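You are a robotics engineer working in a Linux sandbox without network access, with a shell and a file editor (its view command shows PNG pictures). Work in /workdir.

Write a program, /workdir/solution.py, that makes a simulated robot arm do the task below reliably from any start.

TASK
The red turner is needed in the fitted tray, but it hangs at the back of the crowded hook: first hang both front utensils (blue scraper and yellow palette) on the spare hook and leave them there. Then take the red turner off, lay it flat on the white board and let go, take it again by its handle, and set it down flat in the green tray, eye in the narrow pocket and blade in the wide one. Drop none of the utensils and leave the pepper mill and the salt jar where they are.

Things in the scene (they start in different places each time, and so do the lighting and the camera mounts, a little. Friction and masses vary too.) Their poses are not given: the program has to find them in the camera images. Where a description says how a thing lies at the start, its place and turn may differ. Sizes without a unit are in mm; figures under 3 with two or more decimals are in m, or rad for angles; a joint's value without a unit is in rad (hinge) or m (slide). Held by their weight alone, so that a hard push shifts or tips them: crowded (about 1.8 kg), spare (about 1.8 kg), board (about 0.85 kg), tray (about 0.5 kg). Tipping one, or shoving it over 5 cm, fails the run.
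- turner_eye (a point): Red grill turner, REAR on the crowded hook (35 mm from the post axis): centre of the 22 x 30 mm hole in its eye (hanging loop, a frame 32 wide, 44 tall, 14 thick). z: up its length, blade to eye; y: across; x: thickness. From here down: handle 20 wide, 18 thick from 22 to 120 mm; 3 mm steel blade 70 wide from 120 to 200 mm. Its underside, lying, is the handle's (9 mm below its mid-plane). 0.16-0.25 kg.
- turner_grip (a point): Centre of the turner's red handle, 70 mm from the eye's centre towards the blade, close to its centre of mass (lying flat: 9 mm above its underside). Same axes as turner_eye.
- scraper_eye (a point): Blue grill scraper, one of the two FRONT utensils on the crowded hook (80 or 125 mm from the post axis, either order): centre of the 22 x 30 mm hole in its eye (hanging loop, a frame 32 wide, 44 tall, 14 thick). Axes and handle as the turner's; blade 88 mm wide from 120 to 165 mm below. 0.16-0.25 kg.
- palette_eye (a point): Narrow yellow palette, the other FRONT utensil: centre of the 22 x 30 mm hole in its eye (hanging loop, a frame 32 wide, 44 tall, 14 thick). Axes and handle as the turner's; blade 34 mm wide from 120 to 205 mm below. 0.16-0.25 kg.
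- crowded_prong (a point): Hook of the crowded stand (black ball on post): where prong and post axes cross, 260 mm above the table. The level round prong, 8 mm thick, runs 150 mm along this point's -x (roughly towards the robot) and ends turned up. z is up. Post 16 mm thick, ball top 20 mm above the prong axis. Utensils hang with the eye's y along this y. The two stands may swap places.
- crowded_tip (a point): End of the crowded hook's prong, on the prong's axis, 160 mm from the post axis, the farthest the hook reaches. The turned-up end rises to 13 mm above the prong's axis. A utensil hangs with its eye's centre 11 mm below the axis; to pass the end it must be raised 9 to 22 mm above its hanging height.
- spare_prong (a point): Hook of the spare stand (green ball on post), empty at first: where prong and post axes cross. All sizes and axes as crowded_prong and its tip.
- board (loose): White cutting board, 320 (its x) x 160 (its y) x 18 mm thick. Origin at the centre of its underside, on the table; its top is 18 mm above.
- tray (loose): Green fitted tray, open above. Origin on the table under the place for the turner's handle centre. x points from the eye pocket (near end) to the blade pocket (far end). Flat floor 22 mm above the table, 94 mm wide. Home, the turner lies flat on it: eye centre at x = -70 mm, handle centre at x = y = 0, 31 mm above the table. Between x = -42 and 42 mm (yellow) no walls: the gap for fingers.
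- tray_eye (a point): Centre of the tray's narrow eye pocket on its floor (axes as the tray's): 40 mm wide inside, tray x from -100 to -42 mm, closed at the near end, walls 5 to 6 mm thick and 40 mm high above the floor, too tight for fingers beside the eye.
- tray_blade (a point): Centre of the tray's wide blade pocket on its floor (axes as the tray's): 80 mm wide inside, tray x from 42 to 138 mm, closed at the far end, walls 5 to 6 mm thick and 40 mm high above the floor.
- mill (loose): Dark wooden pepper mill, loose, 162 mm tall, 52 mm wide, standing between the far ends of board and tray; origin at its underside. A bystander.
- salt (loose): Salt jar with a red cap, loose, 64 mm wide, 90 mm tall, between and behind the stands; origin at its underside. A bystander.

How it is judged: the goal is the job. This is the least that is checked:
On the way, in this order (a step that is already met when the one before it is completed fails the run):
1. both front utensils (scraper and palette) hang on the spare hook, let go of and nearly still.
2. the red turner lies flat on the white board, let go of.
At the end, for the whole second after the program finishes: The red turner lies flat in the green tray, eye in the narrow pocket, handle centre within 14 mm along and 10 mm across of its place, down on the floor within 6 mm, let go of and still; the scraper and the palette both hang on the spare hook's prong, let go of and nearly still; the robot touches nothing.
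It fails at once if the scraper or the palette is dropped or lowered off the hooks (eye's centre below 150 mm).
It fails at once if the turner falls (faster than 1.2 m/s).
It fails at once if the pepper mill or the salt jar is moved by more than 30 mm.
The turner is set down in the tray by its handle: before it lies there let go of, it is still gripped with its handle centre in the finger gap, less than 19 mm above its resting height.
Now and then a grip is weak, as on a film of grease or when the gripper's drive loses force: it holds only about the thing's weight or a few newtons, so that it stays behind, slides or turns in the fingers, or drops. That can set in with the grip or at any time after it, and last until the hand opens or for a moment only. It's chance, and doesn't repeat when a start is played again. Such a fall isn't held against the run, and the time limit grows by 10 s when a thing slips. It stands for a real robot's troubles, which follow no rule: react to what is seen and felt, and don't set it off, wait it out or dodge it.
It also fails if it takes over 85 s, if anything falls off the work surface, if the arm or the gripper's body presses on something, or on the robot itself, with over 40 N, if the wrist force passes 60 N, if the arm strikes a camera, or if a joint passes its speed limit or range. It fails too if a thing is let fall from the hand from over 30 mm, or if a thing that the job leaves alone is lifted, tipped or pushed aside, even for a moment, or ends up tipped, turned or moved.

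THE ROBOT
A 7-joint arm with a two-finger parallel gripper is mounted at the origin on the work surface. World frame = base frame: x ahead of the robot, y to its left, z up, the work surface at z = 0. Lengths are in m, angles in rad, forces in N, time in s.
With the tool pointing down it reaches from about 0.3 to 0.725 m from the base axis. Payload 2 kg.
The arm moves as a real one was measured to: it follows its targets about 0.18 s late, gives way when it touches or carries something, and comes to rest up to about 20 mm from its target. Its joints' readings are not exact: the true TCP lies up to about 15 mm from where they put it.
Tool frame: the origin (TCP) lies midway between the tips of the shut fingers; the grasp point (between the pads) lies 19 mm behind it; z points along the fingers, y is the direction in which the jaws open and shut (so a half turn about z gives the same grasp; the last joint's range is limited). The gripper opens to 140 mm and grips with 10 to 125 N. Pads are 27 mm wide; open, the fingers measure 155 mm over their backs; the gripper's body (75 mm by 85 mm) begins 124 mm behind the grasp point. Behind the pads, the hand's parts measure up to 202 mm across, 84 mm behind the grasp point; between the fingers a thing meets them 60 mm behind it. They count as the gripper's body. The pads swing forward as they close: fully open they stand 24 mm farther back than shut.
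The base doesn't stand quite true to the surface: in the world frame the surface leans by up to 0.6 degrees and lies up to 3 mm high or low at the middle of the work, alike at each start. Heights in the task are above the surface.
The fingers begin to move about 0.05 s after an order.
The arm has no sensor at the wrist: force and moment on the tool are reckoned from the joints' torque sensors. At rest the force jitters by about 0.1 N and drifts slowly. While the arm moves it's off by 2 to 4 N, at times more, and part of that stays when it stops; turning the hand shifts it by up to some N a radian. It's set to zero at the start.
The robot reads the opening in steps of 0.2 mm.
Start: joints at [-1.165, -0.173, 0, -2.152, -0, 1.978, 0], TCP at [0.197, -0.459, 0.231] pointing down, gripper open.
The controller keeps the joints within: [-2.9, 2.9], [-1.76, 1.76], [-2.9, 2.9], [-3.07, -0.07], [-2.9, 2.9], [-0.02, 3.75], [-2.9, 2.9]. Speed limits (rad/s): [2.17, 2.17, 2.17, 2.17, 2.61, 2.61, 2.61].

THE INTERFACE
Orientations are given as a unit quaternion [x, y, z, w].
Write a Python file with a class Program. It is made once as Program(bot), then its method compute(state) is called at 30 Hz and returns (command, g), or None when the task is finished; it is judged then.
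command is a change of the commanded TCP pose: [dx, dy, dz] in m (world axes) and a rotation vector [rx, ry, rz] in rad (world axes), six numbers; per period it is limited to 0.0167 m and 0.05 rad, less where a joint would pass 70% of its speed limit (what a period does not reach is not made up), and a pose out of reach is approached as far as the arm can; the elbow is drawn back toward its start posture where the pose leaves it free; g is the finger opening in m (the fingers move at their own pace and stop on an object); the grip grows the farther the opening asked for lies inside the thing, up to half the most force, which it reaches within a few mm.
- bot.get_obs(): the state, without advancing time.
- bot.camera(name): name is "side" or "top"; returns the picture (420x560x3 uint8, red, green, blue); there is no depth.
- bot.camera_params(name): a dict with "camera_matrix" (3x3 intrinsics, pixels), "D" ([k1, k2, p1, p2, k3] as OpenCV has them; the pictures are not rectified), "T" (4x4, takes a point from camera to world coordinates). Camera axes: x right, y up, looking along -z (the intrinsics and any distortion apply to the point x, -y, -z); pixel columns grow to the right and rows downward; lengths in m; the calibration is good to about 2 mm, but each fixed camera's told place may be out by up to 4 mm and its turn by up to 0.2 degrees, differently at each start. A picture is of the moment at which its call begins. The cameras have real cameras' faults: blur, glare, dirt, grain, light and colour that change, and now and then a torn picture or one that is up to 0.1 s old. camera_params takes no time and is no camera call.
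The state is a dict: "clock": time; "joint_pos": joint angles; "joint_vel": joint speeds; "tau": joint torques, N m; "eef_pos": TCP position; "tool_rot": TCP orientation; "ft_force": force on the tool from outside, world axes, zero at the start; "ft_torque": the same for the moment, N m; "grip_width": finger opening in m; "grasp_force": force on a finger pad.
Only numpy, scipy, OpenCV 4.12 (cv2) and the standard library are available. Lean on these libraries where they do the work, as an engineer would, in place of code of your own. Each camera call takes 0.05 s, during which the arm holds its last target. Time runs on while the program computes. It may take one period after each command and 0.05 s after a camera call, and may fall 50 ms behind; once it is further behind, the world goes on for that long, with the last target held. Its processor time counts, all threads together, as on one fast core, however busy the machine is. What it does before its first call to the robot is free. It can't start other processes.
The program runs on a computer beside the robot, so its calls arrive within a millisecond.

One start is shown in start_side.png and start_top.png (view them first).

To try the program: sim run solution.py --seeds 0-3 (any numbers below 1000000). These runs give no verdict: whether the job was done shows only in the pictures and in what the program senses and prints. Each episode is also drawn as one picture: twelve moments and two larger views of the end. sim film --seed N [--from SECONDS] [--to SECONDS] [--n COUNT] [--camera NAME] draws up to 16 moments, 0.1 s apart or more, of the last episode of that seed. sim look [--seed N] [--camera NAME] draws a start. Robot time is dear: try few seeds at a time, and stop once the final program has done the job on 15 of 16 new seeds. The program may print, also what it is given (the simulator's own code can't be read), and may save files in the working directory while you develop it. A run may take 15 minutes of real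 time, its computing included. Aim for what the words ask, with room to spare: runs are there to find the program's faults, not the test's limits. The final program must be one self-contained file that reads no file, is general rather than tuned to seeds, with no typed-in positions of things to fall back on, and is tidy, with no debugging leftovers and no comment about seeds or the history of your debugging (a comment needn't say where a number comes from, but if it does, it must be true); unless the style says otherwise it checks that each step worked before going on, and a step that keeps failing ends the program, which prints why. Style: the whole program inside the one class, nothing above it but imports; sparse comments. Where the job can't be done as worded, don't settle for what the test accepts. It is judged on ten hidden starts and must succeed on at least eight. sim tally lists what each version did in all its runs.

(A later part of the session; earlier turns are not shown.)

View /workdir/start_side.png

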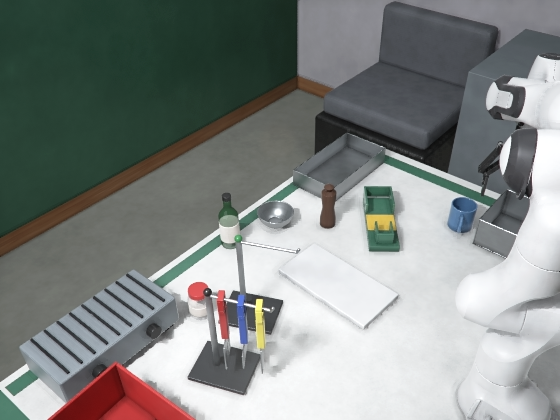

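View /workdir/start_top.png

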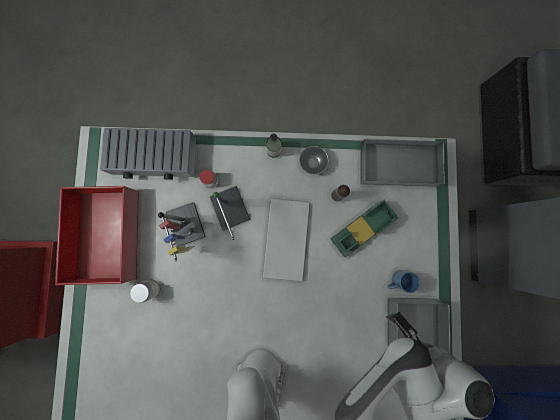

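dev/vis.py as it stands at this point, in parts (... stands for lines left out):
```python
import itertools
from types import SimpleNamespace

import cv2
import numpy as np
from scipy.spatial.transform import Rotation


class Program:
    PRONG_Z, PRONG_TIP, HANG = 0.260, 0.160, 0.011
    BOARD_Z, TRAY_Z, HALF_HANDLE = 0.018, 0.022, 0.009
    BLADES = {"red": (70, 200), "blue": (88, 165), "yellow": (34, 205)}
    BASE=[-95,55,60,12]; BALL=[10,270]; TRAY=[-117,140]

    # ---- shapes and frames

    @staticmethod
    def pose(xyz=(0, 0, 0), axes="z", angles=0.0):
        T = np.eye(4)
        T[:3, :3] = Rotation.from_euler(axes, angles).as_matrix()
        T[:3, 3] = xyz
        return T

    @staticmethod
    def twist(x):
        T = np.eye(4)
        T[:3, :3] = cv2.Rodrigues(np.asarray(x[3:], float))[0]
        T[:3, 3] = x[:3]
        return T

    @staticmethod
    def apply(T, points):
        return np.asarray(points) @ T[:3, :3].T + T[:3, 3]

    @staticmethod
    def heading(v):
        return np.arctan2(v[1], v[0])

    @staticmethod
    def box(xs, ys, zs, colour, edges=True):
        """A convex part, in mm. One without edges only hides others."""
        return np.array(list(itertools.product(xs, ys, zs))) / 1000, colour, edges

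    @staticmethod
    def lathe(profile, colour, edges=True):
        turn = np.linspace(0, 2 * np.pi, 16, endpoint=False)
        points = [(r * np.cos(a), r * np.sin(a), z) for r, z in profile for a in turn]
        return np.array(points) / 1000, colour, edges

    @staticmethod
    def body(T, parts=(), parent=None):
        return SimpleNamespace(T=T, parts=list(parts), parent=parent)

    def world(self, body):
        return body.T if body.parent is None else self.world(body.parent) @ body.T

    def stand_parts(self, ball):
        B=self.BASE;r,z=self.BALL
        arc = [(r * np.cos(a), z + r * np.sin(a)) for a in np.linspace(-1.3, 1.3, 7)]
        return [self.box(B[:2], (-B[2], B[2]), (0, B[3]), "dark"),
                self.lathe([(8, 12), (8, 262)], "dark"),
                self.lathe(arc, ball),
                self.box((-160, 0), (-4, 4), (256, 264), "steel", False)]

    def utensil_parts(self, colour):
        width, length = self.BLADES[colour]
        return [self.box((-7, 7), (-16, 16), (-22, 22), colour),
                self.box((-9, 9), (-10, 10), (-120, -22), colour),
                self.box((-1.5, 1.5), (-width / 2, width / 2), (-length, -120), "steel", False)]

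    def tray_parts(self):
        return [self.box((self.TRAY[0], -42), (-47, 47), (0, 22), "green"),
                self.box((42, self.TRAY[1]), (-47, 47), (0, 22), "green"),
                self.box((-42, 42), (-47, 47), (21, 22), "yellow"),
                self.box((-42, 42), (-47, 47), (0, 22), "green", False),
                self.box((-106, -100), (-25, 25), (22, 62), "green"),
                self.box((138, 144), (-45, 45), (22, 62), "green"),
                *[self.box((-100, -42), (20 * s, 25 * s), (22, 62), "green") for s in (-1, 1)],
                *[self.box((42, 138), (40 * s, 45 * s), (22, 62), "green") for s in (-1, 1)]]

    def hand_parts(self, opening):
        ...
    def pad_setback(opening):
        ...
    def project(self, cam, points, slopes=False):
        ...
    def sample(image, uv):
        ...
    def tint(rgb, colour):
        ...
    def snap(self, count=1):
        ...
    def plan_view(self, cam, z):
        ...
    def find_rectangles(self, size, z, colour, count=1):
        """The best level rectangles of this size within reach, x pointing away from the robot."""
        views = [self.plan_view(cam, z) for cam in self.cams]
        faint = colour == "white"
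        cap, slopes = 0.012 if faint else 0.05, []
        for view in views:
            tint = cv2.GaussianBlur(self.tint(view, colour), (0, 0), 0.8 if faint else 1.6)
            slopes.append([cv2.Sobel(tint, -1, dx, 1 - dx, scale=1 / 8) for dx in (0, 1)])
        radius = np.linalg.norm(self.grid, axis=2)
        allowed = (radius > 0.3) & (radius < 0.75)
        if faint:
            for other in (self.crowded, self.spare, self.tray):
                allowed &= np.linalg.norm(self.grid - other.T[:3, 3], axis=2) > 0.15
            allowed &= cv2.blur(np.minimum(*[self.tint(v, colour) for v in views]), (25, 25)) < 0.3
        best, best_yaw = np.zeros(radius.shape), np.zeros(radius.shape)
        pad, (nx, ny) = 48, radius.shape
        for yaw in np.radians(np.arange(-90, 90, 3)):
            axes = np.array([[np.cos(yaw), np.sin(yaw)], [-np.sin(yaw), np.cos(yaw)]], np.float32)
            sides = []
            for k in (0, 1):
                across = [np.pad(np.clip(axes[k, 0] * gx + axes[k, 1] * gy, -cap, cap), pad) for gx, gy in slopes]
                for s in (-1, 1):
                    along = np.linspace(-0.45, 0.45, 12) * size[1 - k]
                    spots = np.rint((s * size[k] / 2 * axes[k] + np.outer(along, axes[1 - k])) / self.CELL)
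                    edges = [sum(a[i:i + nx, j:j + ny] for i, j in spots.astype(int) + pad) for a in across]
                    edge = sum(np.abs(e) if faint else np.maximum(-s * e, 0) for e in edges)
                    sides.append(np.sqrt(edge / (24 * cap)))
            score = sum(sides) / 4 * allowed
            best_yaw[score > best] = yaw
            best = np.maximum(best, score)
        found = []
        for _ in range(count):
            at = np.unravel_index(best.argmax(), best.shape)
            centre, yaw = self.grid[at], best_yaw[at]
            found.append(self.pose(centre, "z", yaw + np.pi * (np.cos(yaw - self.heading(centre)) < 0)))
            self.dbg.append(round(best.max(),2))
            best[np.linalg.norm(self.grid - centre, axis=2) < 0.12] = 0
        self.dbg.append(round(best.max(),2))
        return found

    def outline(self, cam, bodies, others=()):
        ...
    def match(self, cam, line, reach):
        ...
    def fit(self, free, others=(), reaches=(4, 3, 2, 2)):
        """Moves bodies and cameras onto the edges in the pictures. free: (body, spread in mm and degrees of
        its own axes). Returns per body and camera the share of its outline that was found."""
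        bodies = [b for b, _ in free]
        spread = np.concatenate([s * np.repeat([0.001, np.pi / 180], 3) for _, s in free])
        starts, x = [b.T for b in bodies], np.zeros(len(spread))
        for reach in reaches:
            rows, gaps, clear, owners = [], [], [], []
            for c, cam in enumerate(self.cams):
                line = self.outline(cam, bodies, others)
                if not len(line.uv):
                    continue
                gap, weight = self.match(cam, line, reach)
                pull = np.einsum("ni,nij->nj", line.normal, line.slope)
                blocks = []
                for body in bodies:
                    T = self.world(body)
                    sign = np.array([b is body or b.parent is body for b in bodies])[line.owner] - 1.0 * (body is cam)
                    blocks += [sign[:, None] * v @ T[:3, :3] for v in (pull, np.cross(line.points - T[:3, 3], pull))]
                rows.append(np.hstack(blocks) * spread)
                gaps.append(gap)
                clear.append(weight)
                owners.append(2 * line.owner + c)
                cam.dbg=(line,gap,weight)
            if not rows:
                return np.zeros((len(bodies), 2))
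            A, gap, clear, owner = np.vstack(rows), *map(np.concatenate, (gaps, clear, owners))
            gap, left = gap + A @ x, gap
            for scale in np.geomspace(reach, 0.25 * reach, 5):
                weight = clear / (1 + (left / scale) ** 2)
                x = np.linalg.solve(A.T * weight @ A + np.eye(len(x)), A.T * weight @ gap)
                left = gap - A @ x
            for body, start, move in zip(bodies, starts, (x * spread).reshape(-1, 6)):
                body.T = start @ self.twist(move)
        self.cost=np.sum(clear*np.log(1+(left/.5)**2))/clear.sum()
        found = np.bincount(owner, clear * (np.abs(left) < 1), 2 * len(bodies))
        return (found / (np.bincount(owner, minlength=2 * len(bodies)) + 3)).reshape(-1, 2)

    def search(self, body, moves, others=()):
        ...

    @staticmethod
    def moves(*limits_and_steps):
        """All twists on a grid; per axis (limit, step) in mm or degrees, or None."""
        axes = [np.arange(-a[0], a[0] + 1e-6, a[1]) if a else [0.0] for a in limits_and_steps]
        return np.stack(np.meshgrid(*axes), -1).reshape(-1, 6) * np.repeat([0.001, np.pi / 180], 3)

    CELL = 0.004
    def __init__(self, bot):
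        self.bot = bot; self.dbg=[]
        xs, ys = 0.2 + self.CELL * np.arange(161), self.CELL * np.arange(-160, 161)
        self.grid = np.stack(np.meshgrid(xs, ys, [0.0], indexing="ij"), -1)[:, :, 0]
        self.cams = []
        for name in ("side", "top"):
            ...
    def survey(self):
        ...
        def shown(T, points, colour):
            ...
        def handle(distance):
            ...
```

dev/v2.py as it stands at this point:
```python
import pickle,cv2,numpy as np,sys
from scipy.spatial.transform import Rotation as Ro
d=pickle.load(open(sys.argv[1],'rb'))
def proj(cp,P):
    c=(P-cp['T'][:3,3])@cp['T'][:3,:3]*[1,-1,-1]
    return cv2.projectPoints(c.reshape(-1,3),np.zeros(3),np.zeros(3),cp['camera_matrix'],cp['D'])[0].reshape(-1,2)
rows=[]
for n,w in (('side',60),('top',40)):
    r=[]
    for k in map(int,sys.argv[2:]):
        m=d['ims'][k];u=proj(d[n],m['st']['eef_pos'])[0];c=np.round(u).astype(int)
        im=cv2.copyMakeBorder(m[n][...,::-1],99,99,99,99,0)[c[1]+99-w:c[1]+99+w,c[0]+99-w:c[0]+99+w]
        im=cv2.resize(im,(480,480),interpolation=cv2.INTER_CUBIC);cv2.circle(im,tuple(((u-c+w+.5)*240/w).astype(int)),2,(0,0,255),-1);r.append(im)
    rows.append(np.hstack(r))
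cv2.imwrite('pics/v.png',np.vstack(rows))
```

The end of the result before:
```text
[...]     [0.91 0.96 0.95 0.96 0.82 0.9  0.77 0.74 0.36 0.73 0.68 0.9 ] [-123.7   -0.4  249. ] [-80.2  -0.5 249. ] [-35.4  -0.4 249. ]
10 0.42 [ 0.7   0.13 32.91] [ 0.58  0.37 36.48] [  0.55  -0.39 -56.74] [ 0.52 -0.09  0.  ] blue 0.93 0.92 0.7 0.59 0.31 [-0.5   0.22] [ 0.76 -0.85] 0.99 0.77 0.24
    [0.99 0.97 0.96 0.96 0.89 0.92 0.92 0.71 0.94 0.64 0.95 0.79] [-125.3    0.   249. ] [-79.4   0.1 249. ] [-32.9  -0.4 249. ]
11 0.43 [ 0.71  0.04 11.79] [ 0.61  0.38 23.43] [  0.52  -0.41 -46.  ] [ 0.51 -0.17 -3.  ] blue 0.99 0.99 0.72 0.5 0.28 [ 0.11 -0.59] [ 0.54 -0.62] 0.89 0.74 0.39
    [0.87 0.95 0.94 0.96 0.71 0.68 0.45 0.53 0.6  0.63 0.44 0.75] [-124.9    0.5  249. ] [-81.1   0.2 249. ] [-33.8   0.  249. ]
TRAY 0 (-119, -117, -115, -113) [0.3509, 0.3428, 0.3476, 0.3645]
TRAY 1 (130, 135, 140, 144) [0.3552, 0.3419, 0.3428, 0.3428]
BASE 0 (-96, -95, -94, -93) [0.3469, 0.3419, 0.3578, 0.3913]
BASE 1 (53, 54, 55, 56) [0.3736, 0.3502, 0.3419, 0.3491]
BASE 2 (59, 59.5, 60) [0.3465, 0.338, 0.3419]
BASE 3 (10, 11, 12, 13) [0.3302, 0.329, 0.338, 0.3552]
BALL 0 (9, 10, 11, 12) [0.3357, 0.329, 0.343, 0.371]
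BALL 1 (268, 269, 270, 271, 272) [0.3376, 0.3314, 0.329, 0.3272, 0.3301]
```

```bash
cd /workdir; python3 - <<'E'
s=open('dev/vis.py').read()
a=s.index("    # ---- shapes and frames");b=s.index("    CELL = 0.004")
v=s[a:b]
v=v.replace('''        B=self.BASE;r,z=self.BALL
        arc = [(r * np.cos(a), z + r * np.sin(a))''','''        arc = [(10 * np.cos(a), 270 + 10 * np.sin(a))''').replace('self.box(B[:2], (-B[2], B[2]), (0, B[3]), "dark")','self.box((-95, 55), (-60, 60), (0, 11), "dark")')
v=v.replace("self.TRAY[0]","-117").replace("self.TRAY[1]","136")
v=v.replace("            self.dbg.append(round(best.max(),2))\n","").replace("        self.dbg.append(round(best.max(),2))\n","").replace("                cam.dbg=(line,gap,weight)\n","").replace("        self.cost=np.sum(clear*np.log(1+(left/.5)**2))/clear.sum()\n","")
v=v.replace('''            slopes.append([cv2.Sobel(tint, -1, dx, 1 - dx, scale=1 / 8) for dx in (0, 1)])
''','''            usable = cv2.dilate(tint, np.ones((7, 7))) < 0.55 if faint else True
            slopes.append([cv2.Sobel(tint, -1, dx, 1 - dx, scale=1 / 8) * usable for dx in (0, 1)])
''')
v=v.replace('''            found.append(self.pose(centre''','''            self.require(best[at] > 0.35, f"no {colour} rectangle of the expected size in sight")
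            found.append(self.pose(centre''')
head='''import itertools
from types import SimpleNamespace

import cv2
import numpy as np
from scipy.spatial.transform import Rotation


class Program:
    """Clears the crowded hook and takes the red turner by way of the board to the tray.

    Everything is located by fitting outlines of simple solids to both cameras' pictures. The fingers and the
    held utensil are fitted the same way before each tight move, which cancels the arm's and the cameras' errors.
    The task is written as generators that yield once per control period.
    """

    class Failed(Exception):
        pass

    class Lost(Failed):
        pass

    DT, LAG, CELL = 1 / 30, 0.18, 0.004
    HANG_Z, PASS_Z, CLEAR_X = 0.249, 0.264, -0.205
    BOARD_Z, TRAY_Z, HALF_HANDLE = 0.018, 0.022, 0.009
    BLADES = {"red": (70, 200), "blue": (88, 165), "yellow": (34, 205)}
    LEAN = np.radians(30)
    WIDE = 0.06

    def __init__(self, bot):
        cv2.setNumThreads(1)
        self.bot, self.state = bot, bot.get_obs()
        xs, ys = 0.2 + self.CELL * np.arange(161), self.CELL * np.arange(-160, 161)
        self.grid = np.stack(np.meshgrid(xs, ys, [0.0], indexing="ij"), -1)[:, :, 0]
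        self.cams = []
        for name in ("side", "top"):
            told = bot.camera_params(name)
            cam = self.body(np.array(told["T"], float))
            cam.name, cam.K, cam.D = name, np.array(told["camera_matrix"], float), np.array(told["D"], float)
            cam.table = self.project(cam, self.grid[10:120:5, 60:260:5])[None]
            self.cams.append(cam)
        self.target = self.sent = self.reading()
        self.trail = [(self.state["clock"], self.target)]
        self.bias, self.miss, self.offset = np.zeros(6), np.zeros(6), np.zeros(6)
        self.integrate = np.ones(6)
        self.opening, self.held = self.WIDE, None
        self.hand = self.body(self.target)
        self.task = self.run()

    def compute(self, state):
        self.state = state
        try:
            if self.held and state["grip_width"] < 0.008:
                self.task.throw(self.Lost("the utensil has left the fingers"))
            else:
                next(self.task)
        except StopIteration:
            return None
        except self.Failed as why:
            print("Giving up:", why)
            return None
        return self.servo(), self.opening

    def require(self, condition, why):
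        if not condition:
            raise self.Failed(why)

'''
tail='''    # ---- looking

    def survey(self):
        self.snap(3)
        stands = [self.body(T @ self.pose((0.02, 0, 0)), self.stand_parts("dark"))
                  for T in self.find_rectangles((0.15, 0.12), 0.01, "dark", 2)]
        T, = self.find_rectangles((0.26, 0.094), self.TRAY_Z, "green or yellow")
        self.tray = self.body(T @ self.pose((-0.013, 0, 0)), self.tray_parts())
        free = [(b, (20, 20, 0, 0, 0, 5)) for b in (*stands, self.tray)]
        free += [(cam, (6, 6, 6, 0.25, 0.25, 0.25)) for cam in self.cams]
        self.fit(free, reaches=(6, 4))

        def shown(stand, distance, colour):
            spots = self.apply(stand.T, [(-distance, 0, z) for z in np.linspace(0.15, 0.265, 12)])
            return sum(self.tint(self.sample(c.image, self.project(c, spots)[None]), colour).mean() for c in self.cams)

        def filled(layout):
            stand, order = layout
            return sum(shown(stand, d, c) for d, c in zip(places, order))

        places = (0.125, 0.08, 0.035)
        orders = (("blue", "yellow", "red"), ("yellow", "blue", "red"))
        self.crowded, self.order = max(itertools.product(stands, orders), key=filled)
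        self.spare = stands[stands[0] is self.crowded]
        self.spare.parts = self.stand_parts("green")
        self.utensils = {c: self.body(self.pose((-d, 0, self.HANG_Z)), self.utensil_parts(c), self.crowded)
                         for c, d in zip(self.order, places)}
        seen = self.fit(free + [(u, (2, 2, 0.2, 1, 1, 3)) for u in self.utensils.values()])
        self.require(seen[:3].mean(1).min() > 0.35, "the stands and the tray were not all recognised")
        self.board, = self.find_rectangles((0.32, 0.16), self.BOARD_Z, "white")

    def scenery(self, *without):
        things = (self.crowded, self.spare, self.tray, self.hand, *self.utensils.values())
        return [b for b in things if not any(b is w for w in without)]

    def true_pose(self):
        return self.shifted(self.reading(), self.offset)

    def attach(self, body, parent):
        T = self.world(body)
        body.parent, body.T = parent, T if parent is None else np.linalg.inv(self.world(parent)) @ T

    def look(self, reach=0, also=None):
        """Measures where the fingers really are, and the utensil in them or another one near them."""
        self.hand.parts = self.hand_parts(self.state["grip_width"])
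        reading, thing = self.reading(), self.held or also
        for _ in range(3):
            self.snap()
            self.hand.T = self.shifted(reading, self.offset * [1, 1, 1, 0, 0, 0])
            if reach:
                self.search(self.hand, self.moves(*[(reach, 3)] * 3, None, None, None), self.scenery(self.hand))
            free = [(self.hand, (4, 4, 4, 0.6, 0.6, 0.6))]
            if self.held:
                free.append((thing, (2, 0.1, 2, 0.1, 3, 0.1)))
            elif also:
                free.append((thing, (2, 2, 0.3, 1, 1, 2)))
            seen = self.fit(free, self.scenery(self.hand, thing), (3, 2, 2))
            if seen.mean(1).min() > 0.3:
                break
        self.offset = self.difference(self.hand.T, reading)
        return seen

    # ---- moving

    def reading(self):
        T = self.pose(self.state["eef_pos"])
        T[:3, :3] = Rotation.from_quat(self.state["tool_rot"]).as_matrix()
        return T

    @staticmethod
    def difference(A, B):
        return np.r_[A[:3, 3] - B[:3, 3], Rotation.from_matrix(A[:3, :3] @ B[:3, :3].T).as_rotvec()]

    def shifted(self, T, by):
        S = self.twist(by)
        S[:3, :3], S[:3, 3] = S[:3, :3] @ T[:3, :3], S[:3, 3] + T[:3, 3]
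        return S

    def servo(self):
        """Outer PI loop that takes out the arm's friction and sag."""
        now = self.state["clock"]
        self.trail.append((now, self.target))
        while len(self.trail) > 1 and self.trail[1][0] <= now - self.LAG:
            self.trail.pop(0)
        self.miss = self.difference(self.trail[0][1], self.reading())
        cap = np.repeat([0.005, 0.02], 3)
        self.bias += 4.0 * self.DT * np.clip(self.miss, -cap, cap) * self.integrate
        wanted = self.shifted(self.target, self.bias + 0.5 * np.clip(self.miss, -cap, cap))
        step = self.difference(wanted, self.sent)
        step /= max(1, np.linalg.norm(step[:3]) / 0.0165, np.linalg.norm(step[3:]) / 0.049)
        self.sent = self.shifted(self.sent, step)
        return step

    def coordinates(self, T):
        """Position, heading, pitch and roll of a tool pose; the heading wraps where the last joint can't go."""
        heading, pitch, roll = Rotation.from_matrix(T[:3, :3] * [1, -1, -1]).as_euler("ZYX")
        low = self.heading(T[:3, 3]) - np.radians(190)
        return np.r_[T[:3, 3], low + (heading - low) % (2 * np.pi), pitch, roll]

    def tool(self, xyz, heading, pitch=0.0, roll=0.0):
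        return self.pose(xyz, "ZYX", (heading, pitch, roll + np.pi))

    def move(self, *poses, speed=0.3, until=None):
        """Glides through true tool poses, rounding the corners. Returns whether `until` stopped it."""
        knots = np.array([self.coordinates(T) for T in (self.target, *(self.shifted(T, -self.offset) for T in poses))])
        legs = np.diff(knots, axis=0)
        length, turn = np.linalg.norm(legs[:, :3], axis=1), np.linalg.norm(legs[:, 3:], axis=1)
        ends = np.r_[0, np.cumsum(np.maximum(length / speed, turn / 1.15) + 1e-3)]
        times = np.arange(0, ends[-1] + self.DT, self.DT)
        window = np.hanning(int(np.clip(4 + 12 * np.sqrt(ends[-1] * speed / 0.1), 6, 18)))[1:-1]
        path = np.array([np.interp(times, ends, k) for k in knots.T])
        rates = [np.convolve(np.diff(p), window / window.sum()) for p in path]
        for x in knots[0] + np.cumsum(rates, axis=1).T:
            self.target = self.tool(x[:3], *x[3:])
            yield
            if until and until():
                return True
        return False

    def wait(self, seconds):
        for _ in range(round(seconds / self.DT)):
            yield

    def settle(self, within=0.0012, timeout=1.2):
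        calm, last = 0, self.state["eef_pos"]
        for _ in range(round(timeout / self.DT)):
            yield
            miss = self.difference(self.target, self.reading())
            still = np.linalg.norm(self.state["eef_pos"] - last) < 0.0003
            calm = (calm + 1) * (still and np.linalg.norm(miss[:3]) < within and np.linalg.norm(miss[3:]) < 8 * within)
            last = self.state["eef_pos"]
            if calm >= 3:
                return

    def go(self, *poses, speed=0.3, within=0.0012):
        yield from self.move(*poses, speed=speed)
        yield from self.settle(within)

    def carrying(self, T):
        """The tool pose that puts the held utensil at T."""
        return T @ np.linalg.inv(self.held.T)

    @staticmethod
    def raised(T, height):
        T = T.copy()
        T[2, 3] += height
        return T

    def touch_down(self, pose):
        """Lowers the tool towards pose and a little past it, until it bears on something."""
        yield from self.move(self.raised(pose, 0.008), speed=0.06)
        forces = [self.state["ft_force"][2]]

        def touched():
            forces.append(self.state["ft_force"][2])
            return forces[-1] - min(forces) > 5

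        yield from self.move(self.raised(pose, -0.012), speed=0.02, until=touched)
        self.target = self.target.copy()
        self.target[2, 3] = self.state["eef_pos"][2]
        self.trail = [(self.state["clock"], self.target)]
        return self.true_pose()[2, 3] - pose[2, 3]

    def grip(self, utensil, width):
        self.opening = 0.0
        for _ in range(30):
            before = self.state["grip_width"]
            yield
            if before < width + 0.01 and abs(self.state["grip_width"] - before) < 0.0001:
                break
        yield from self.wait(0.1)
        self.require(abs(self.state["grip_width"] - width) < 0.004, "the fingers did not close on the utensil")
        self.hand.T = self.true_pose()
        self.attach(utensil, self.hand)
        # The pads centre the utensil and square it up.
        utensil.T[1, 3] = 0
        axis = utensil.T[:3, 1]
        square = Rotation.align_vectors([0, np.sign(axis[1]), 0], axis)[0]
        utensil.T[:3, :3] = square.as_matrix() @ utensil.T[:3, :3]
        self.held = utensil

    def release(self, onto=None, opening=WIDE):
        self.hand.T = self.true_pose()
        self.attach(self.held, onto)
        self.held, self.opening = None, opening
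        yield from self.wait(0.35)

    # ---- the job

    def on_hook(self, stand, x, z):
        return stand.T @ self.pose((x, 0, z))

    def eye_grasp(self, colour):
        """Tool pose in the utensil's frame. The turner is held shallowly, so that it can be laid flat."""
        return self.tool((0.0 if colour == "red" else 0.006, 0, -0.017), 0, -self.LEAN)

    def line_up(self, pose, within=0.0015, reach=0, also=None):
        """Looks and corrects until the tool is at pose(), which may depend on what was seen."""
        for _ in range(4):
            self.look(reach, also)
            miss, reach = self.difference(pose(), self.hand.T), 0
            if np.linalg.norm(miss[:3]) < 2 * within and np.linalg.norm(miss[3:]) < 15 * within:
                return
            yield from self.go(pose(), speed=0.06)
        raise self.Failed("the hand would not line up")

    def unhook(self, colour):
        stand, utensil, grasp = self.crowded, self.utensils[colour], self.eye_grasp(colour)
        front = self.on_hook(stand, self.CLEAR_X, self.HANG_Z) @ grasp
        yield from self.go(front, within=0.004)
        self.look(24, utensil)

        def at_eye():
            return self.on_hook(stand, utensil.T[0, 3], self.HANG_Z) @ grasp

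        yield from self.go(front, at_eye(), speed=0.15)
        yield from self.line_up(at_eye, also=utensil)
        x = utensil.T[0, 3]
        yield from self.grip(utensil, 0.032)
        yield from self.go(self.carrying(self.on_hook(stand, x, self.PASS_Z - 0.002)), speed=0.06, within=0.002)
        self.look()
        yield from self.move(*[self.carrying(self.on_hook(stand, x, self.PASS_Z)) for x in (x - 0.005, self.CLEAR_X)], speed=0.09)

    def hang(self, colour, x):
        stand, utensil = self.spare, self.utensils[colour]

        def at(x, z=self.PASS_Z):
            return self.carrying(self.on_hook(stand, x, z))

        yield from self.go(at(self.CLEAR_X), within=0.003)
        self.look(9)
        yield from self.go(at(-0.185), speed=0.1)
        yield from self.line_up(lambda: at(-0.185))
        yield from self.go(at(-0.18), at(x), speed=0.08, within=0.003)
        self.look()
        yield from self.go(at(x, self.HANG_Z + 0.001), speed=0.05, within=0.002)
        yield from self.release(stand)
        yield from self.move(self.on_hook(stand, self.CLEAR_X, self.HANG_Z + 0.005) @ self.eye_grasp(colour), speed=0.2)

    def lying(self, xyz, heading, tilt=0.0):
        """Pose of a utensil with its eye at xyz and its blade towards heading, tilted blade down."""
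        return self.pose(xyz, "ZY", (heading + np.pi, np.pi / 2 - tilt))

    def place_on_board(self, tilt=0.0):
        """Aslant on the board, where the arm can bring a flat-lying hand. Tilted, it pivots on its blade's end."""
        heading = self.heading(self.board[:3, 0])
        heading += np.clip(np.radians(27) - heading, np.radians(18), np.radians(32))
        along = np.array([np.cos(heading), np.sin(heading), 0])
        end = self.apply(self.board, (0, -0.008, self.BOARD_Z + self.HALF_HANDLE)) + 0.11 * along
        return self.lying(end + 0.2 * (np.sin(tilt) * np.array([0, 0, 1]) - np.cos(tilt) * along), heading, tilt)

    def lay_down(self):
        def at(tilt, height):
            return self.raised(self.carrying(self.place_on_board(np.radians(tilt))), height)

        over = self.tool(self.apply(self.board, (-0.09, 0, 0.27)), np.radians(-30), -self.LEAN / 2)
        yield from self.go(over, at(40, 0.06), at(1, 0.03), within=0.004)
        self.look(15)
        yield from self.touch_down(at(1, 0))
        yield from self.release()

    def handle_grasp(self, utensil):
        T = self.world(utensil)
        spot = self.apply(T, (0, 0, -0.07)) - [0, 0, 0.006]
        return self.tool(spot, self.heading(-T[:3, 2]))

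    def take_by_handle(self, utensil):
        here = self.true_pose()
        yield from self.go(self.raised(here, 0.07), self.raised(self.handle_grasp(utensil), 0.07),
                           self.raised(self.handle_grasp(utensil), 0.035), within=0.004)
        self.look(15, utensil)
        yield from self.go(self.handle_grasp(utensil), speed=0.08)
        yield from self.line_up(lambda: self.handle_grasp(utensil), also=utensil)
        yield from self.grip(utensil, 0.02)

    def set_in_tray(self):
        home = self.tray.T @ self.lying((-0.07, 0, self.TRAY_Z + self.HALF_HANDLE), 0)

        def at(height):
            return self.raised(self.carrying(home), height)

        yield from self.go(self.raised(self.true_pose(), 0.08), at(0.075), at(0.06), within=0.003)
        self.look(12)
        yield from self.go(at(0.05), speed=0.06)
        yield from self.line_up(lambda: at(0.05), 0.001)
        yield from self.move(at(0.045), speed=0.06)
        height = yield from self.touch_down(at(0))
        self.require(height < 0.008, "the turner did not go down into the tray")
        yield from self.release(opening=0.05)
        yield from self.go(self.raised(self.true_pose(), 0.12), within=0.01)

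    def run(self):
        self.survey()
        yield from self.move(self.tool(self.apply(self.crowded.T, (-0.24, -0.05, 0.29)), 0, -self.LEAN), speed=0.4)
        for colour, x in zip(self.order, (-0.065, -0.115)):
            yield from self.unhook(colour)
            yield from self.hang(colour, x)
        yield from self.unhook("red")
        yield from self.lay_down()
        yield from self.take_by_handle(self.utensils["red"])
        yield from self.set_in_tray()
'''
open('solution.py','w').write(head+v+tail)
E
cat > dev/wrap.txt <<'E'

import pickle, sys, os
np.set_printoptions(precision=1, suppress=True, linewidth=200)
Base = Program
class Program(Base):
    def __init__(s, bot):
        s.log=[]; s.looks=[]; s.raw={}
        class B:
            get_obs=staticmethod(bot.get_obs); camera_params=staticmethod(bot.camera_params)
            def camera(_,n):
                s.raw[n]=bot.camera(n); return s.raw[n]
        super().__init__(B())
        s.key='%.4f'%s.cams[0].T[2,3]; print('key',s.key)
    def where(s):
        g=s.task;n=[]
        while g is not None and hasattr(g,'gi_code'): n.append(g.gi_code.co_name); g=g.gi_yieldfrom
        return '/'.join(n[1:])
    def fit(s,free,others=(),*a,**k):
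        seen=super().fit(free,others,*a,**k)
        f=sys._getframe(1);n=[]
        while f and len(n)<4: n.append(f.f_code.co_name); f=f.f_back
        b=[x for x,_ in free]
        s.looks.append(dict(t=s.state['clock'],name='<'.join(n[1:3]),raw=dict(s.raw),uv=[s.outline(c,b,others).uv for c in s.cams] if DRAW else None,at=[s.project(c,s.world(b[-1] if b[-1].parts else b[0])[:3,3])[0] for c in s.cams],
            cams=[c.T for c in s.cams],bodies=[s.world(x) for x in b],st=s.state))
        m=''
        if b[0] is s.hand:
            d=s.difference(s.hand.T,s.reading()); m=f'off {d[:3]*1e3} {np.degrees(d[3:])}'
        for u in b:
            if any(u is x for x in getattr(s,'utensils',{}).values()) and len(b)<3:
                T=np.linalg.inv(u.T) if u.parent is s.hand else u.T
                m+=f' {u.parts[0][1]} {T[:3,3]*1e3} {Rotation.from_matrix(T[:3,:3]).as_euler("ZYX",degrees=True) if abs(T[2,0])<.95 else np.degrees(np.arcsin(np.clip(T[2,[1,2]],-1,1)))}'
        print(f"{s.state['clock']:5.1f} #{len(s.looks)-1} {'<'.join(n[:3])} {np.round(seen*100).astype(int).ravel()} {m}")
        return seen
    def touch_down(s,*a,**k):
        h=yield from super().touch_down(*a,**k); print(f"{s.state['clock']:5.1f} touch {h*1e3:.1f}"); return h
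    def compute(s,st):
        try: r=super().compute(st)
        except Exception:
            s.save(); raise
        s.log.append((st,s.target,s.bias.copy(),s.miss,s.where(),s.held is not None))
        if r is None: print('end',st['clock']); s.save()
        elif len(s.log)%300==0: s.save(False)
        return r
    def save(s,full=True):
        if full: pickle.dump(dict(log=s.log,looks=s.looks,cp={n:s.bot.camera_params(n) for n in('side','top')}),open(f'/workdir/data/r{s.key}.pkl','wb'))
DRAW=True
E
cat > dev/go.sh <<'E'
cd /workdir; cat solution.py dev/wrap.txt > dev/dbg.py; sim run dev/dbg.py --seeds $1
E
cat > dev/lk.py <<'E'
import pickle,cv2,numpy as np,sys
d=pickle.load(open(f'data/r{sys.argv[1]}.pkl','rb'));L=d['looks']
ks=list(map(int,sys.argv[2:])) or range(2,len(L));S=480 if len(ks)<=8 else 270;nc=4 if len(ks)<=8 else 7
T=[]
for k in ks:
    m=L[k];r=[]
    for i,(n,w) in enumerate((('side',50),('top',36))):
        c=np.round(m['at'][i]).astype(int)+[0,12 if i==0 else 0]
        im=cv2.copyMakeBorder(m['raw'][n][...,::-1],199,199,199,199,0)[c[1]+199-w:c[1]+199+w,c[0]+199-w:c[0]+199+w]
        im=cv2.resize(im,(S,S),interpolation=cv2.INTER_CUBIC);im=cv2.convertScaleAbs(im,alpha=220/max(np.percentile(im,85),1))
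        for u in m['uv'][i]: cv2.circle(im,tuple(np.round(((u-c+w+.5)*S/2/w-.5)*16).astype(int)),12,(255,0,255),-1,cv2.LINE_AA,4)
        if i==0: cv2.putText(im,f"{k} {m['t']:.1f} {m['name']}",(2,14),0,.45,(0,0,200),1)
        r.append(im)
    T.append(np.vstack(r))
while len(T)%nc:T.append(T[0]*0)
cv2.imwrite('pics/v.png',np.vstack([np.hstack(T[i:i+nc]) for i in range(0,len(T),nc)]))
E
bash dev/go.sh 0
```

```text
seed 0: ran (64.24 s, 0.57 s of it while the program computed)
  peaks (forces smoothed over 0.04 s; joint_speed as a share of its limit): {'wrist_N': 5.49, 'joint_speed': 0.7}
  printed:
    key 1.1917
      0.0 #0 survey<run<compute [94 92 96 84 89 87  0  0  0  0] 
      0.0 #1 survey<run<compute [97 93 98 85 90 89  0  0  0  0 95 62 94 49 91 41] 
      4.5 #2 look<unhook<run [85 85 95 63] off [ 2.   3.4 -5.1] [0.1 0.  0. ] yellow [-125.2    0.8  249. ] [11.5 -0.  -0.6]
      6.8 #3 look<line_up<unhook [89 70 90 73] off [ 2.3  2.8 -4.1] [ 0.1 -0.   0. ] yellow [-125.     0.8  249.1] [12.7  0.2 -0.8]
      8.8 #4 look<unhook<run [83 50 75 67] off [ 2.8  2.1 -5.1] [-0.1 -0.1  0.2] yellow [  5.9   0.  -16.2] [  -0.   -29.8 -180. ]
     12.4 #5 look<hang<run [88 72 91 54] off [ 1.9  2.1 -4.9] [-0.2 -0.   0.2] yellow [  6.    0.  -16.4] [  -0.   -30.9 -180. ]
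     14.1 #6 look<line_up<hang [85 78 90 58] off [ 2.1  1.1 -5.6] [-0.1 -0.1  0.2] yellow [  6.    0.  -16.8] [  -0.   -31.3 -180. ]
     14.7 #7 look<line_up<hang [85 72 91 62] off [ 2.1  1.2 -5.7] [-0.1 -0.1  0.2] yellow [  5.9   0.  -17.1] [  -0.   -31.3 -180. ]
     18.0 #8 look<hang<run [ 0 57 72 64] off [ 2.9 -0.  -5.4] [-0.  -0.1  0.2] yellow [  6.3   0.  -17.1] [  -0.   -30.3 -180. ]
     18.0 #9 look<hang<run [ 0 57 69 73] off [ 3.3  0.1 -5. ] [-0.  -0.   0.2] yellow [  6.4   0.  -17.2] [  -0.   -30.3 -180. ]
     18.0 #10 look<hang<run [ 0 57 68 64] off [ 3.3  0.1 -5.1] [-0.  -0.   0.2] yellow [  6.6   0.  -17.3] [  -0.   -30.1 -180. ]
     23.2 #11 look<unhook<run [91 85 94 53] off [ 1.8  3.9 -5.1] [ 0.1  0.  -0. ] blue [-82.7   0.3 249. ] [12.  -0.1 -0.8]
     25.8 #12 look<line_up<unhook [74 50 86 70] off [ 1.9  2.4 -4.6] [ 0. -0.  0.] blue [-82.8   0.2 249. ] [13.2 -0.3 -1.1]
     27.2 #13 look<unhook<run [77  0 57 60] off [ 2.6  1.8 -5.2] [-0.1 -0.1  0.2] blue [  5.5   0.  -15.9] [  -0.   -29.4 -180. ]
     31.4 #14 look<hang<run [87 72 86 62] off [ 2.   1.4 -5.8] [-0.1 -0.   0.3] blue [  5.8   0.  -16. ] [  -0.   -30.8 -180. ]
     33.1 #15 look<line_up<hang [71 72 85 66] off [ 1.5  1.4 -5.4] [-0.1 -0.   0.3] blue [  5.7   0.  -16.3] [  -0.  -31. -180.]
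     33.5 #16 look<line_up<hang [73 78 86 62] off [ 1.8  1.3 -5.7] [-0.1 -0.   0.2] blue [  5.9   0.  -16.5] [  -0.   -31.1 -180. ]
     36.0 #17 look<hang<run [ 0 62 86 57] off [ 1.7  0.8 -5. ] [-0.  -0.1  0.2] blue [  6.2   0.  -16.7] [  -0.   -30.4 -180. ]
     40.6 #18 look<unhook<run [91 85 96 45] off [ 1.5  3.9 -4.6] [ 0.1 -0.   0.1] red [-32.2  -0.3 249.1] [12.3 -0.4 -0.7]
     43.6 #19 look<line_up<unhook [74 35 91 67] off [ 1.2  3.1 -3.7] [0. 0. 0.] red [-32.1  -0.3 249.1] [13.6 -0.3 -0.8]
     45.0 #20 look<unhook<run [80  0 54 42] off [ 1.9  2.3 -3.8] [-0.1 -0.1  0.1] red [  0.5   0.  -15.1] [  -0.   -29.6 -180. ]
     52.7 #21 look<lay_down<run [83 76 90 93] off [ 6.5  2.5 -3.3] [-0.  -0.   0.1] red [  2.4   0.  -15.9] [  -0.   -30.2 -180. ]
     54.3 touch 0.5
     59.5 #22 look<take_by_handle<run [68  0 95 57] off [  6.3  -1.5 -20.8] [-0. -0. -0.] red [ 412.6 -213.    29.3] [-0.4 -0.1]
     61.3 #23 look<line_up<take_by_handle [79  0 94 25] off [  8.3  -4.5 -17. ] [0.1 0.  0. ] red [ 412.6 -213.1   28.8] [-1.  -0.4]
     62.3 #24 look<line_up<take_by_handle [80  0 94  0] off [  7.8  -5.1 -16.8] [ 0. -0.  0.] red [ 412.5 -213.1   28.6] [-1.6 -0.6]
    Giving up: the fingers did not close on the utensil
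    end 62.8167
seed 0 drawn, picture: /workdir/pics/film_14_0.png
1 run
```

View /workdir/pics/film_14_0.png

```bash
cd /workdir; python3 dev/lk.py 1.1917 2 4 7 8 20 21 22 24
```

View /workdir/pics/v.png

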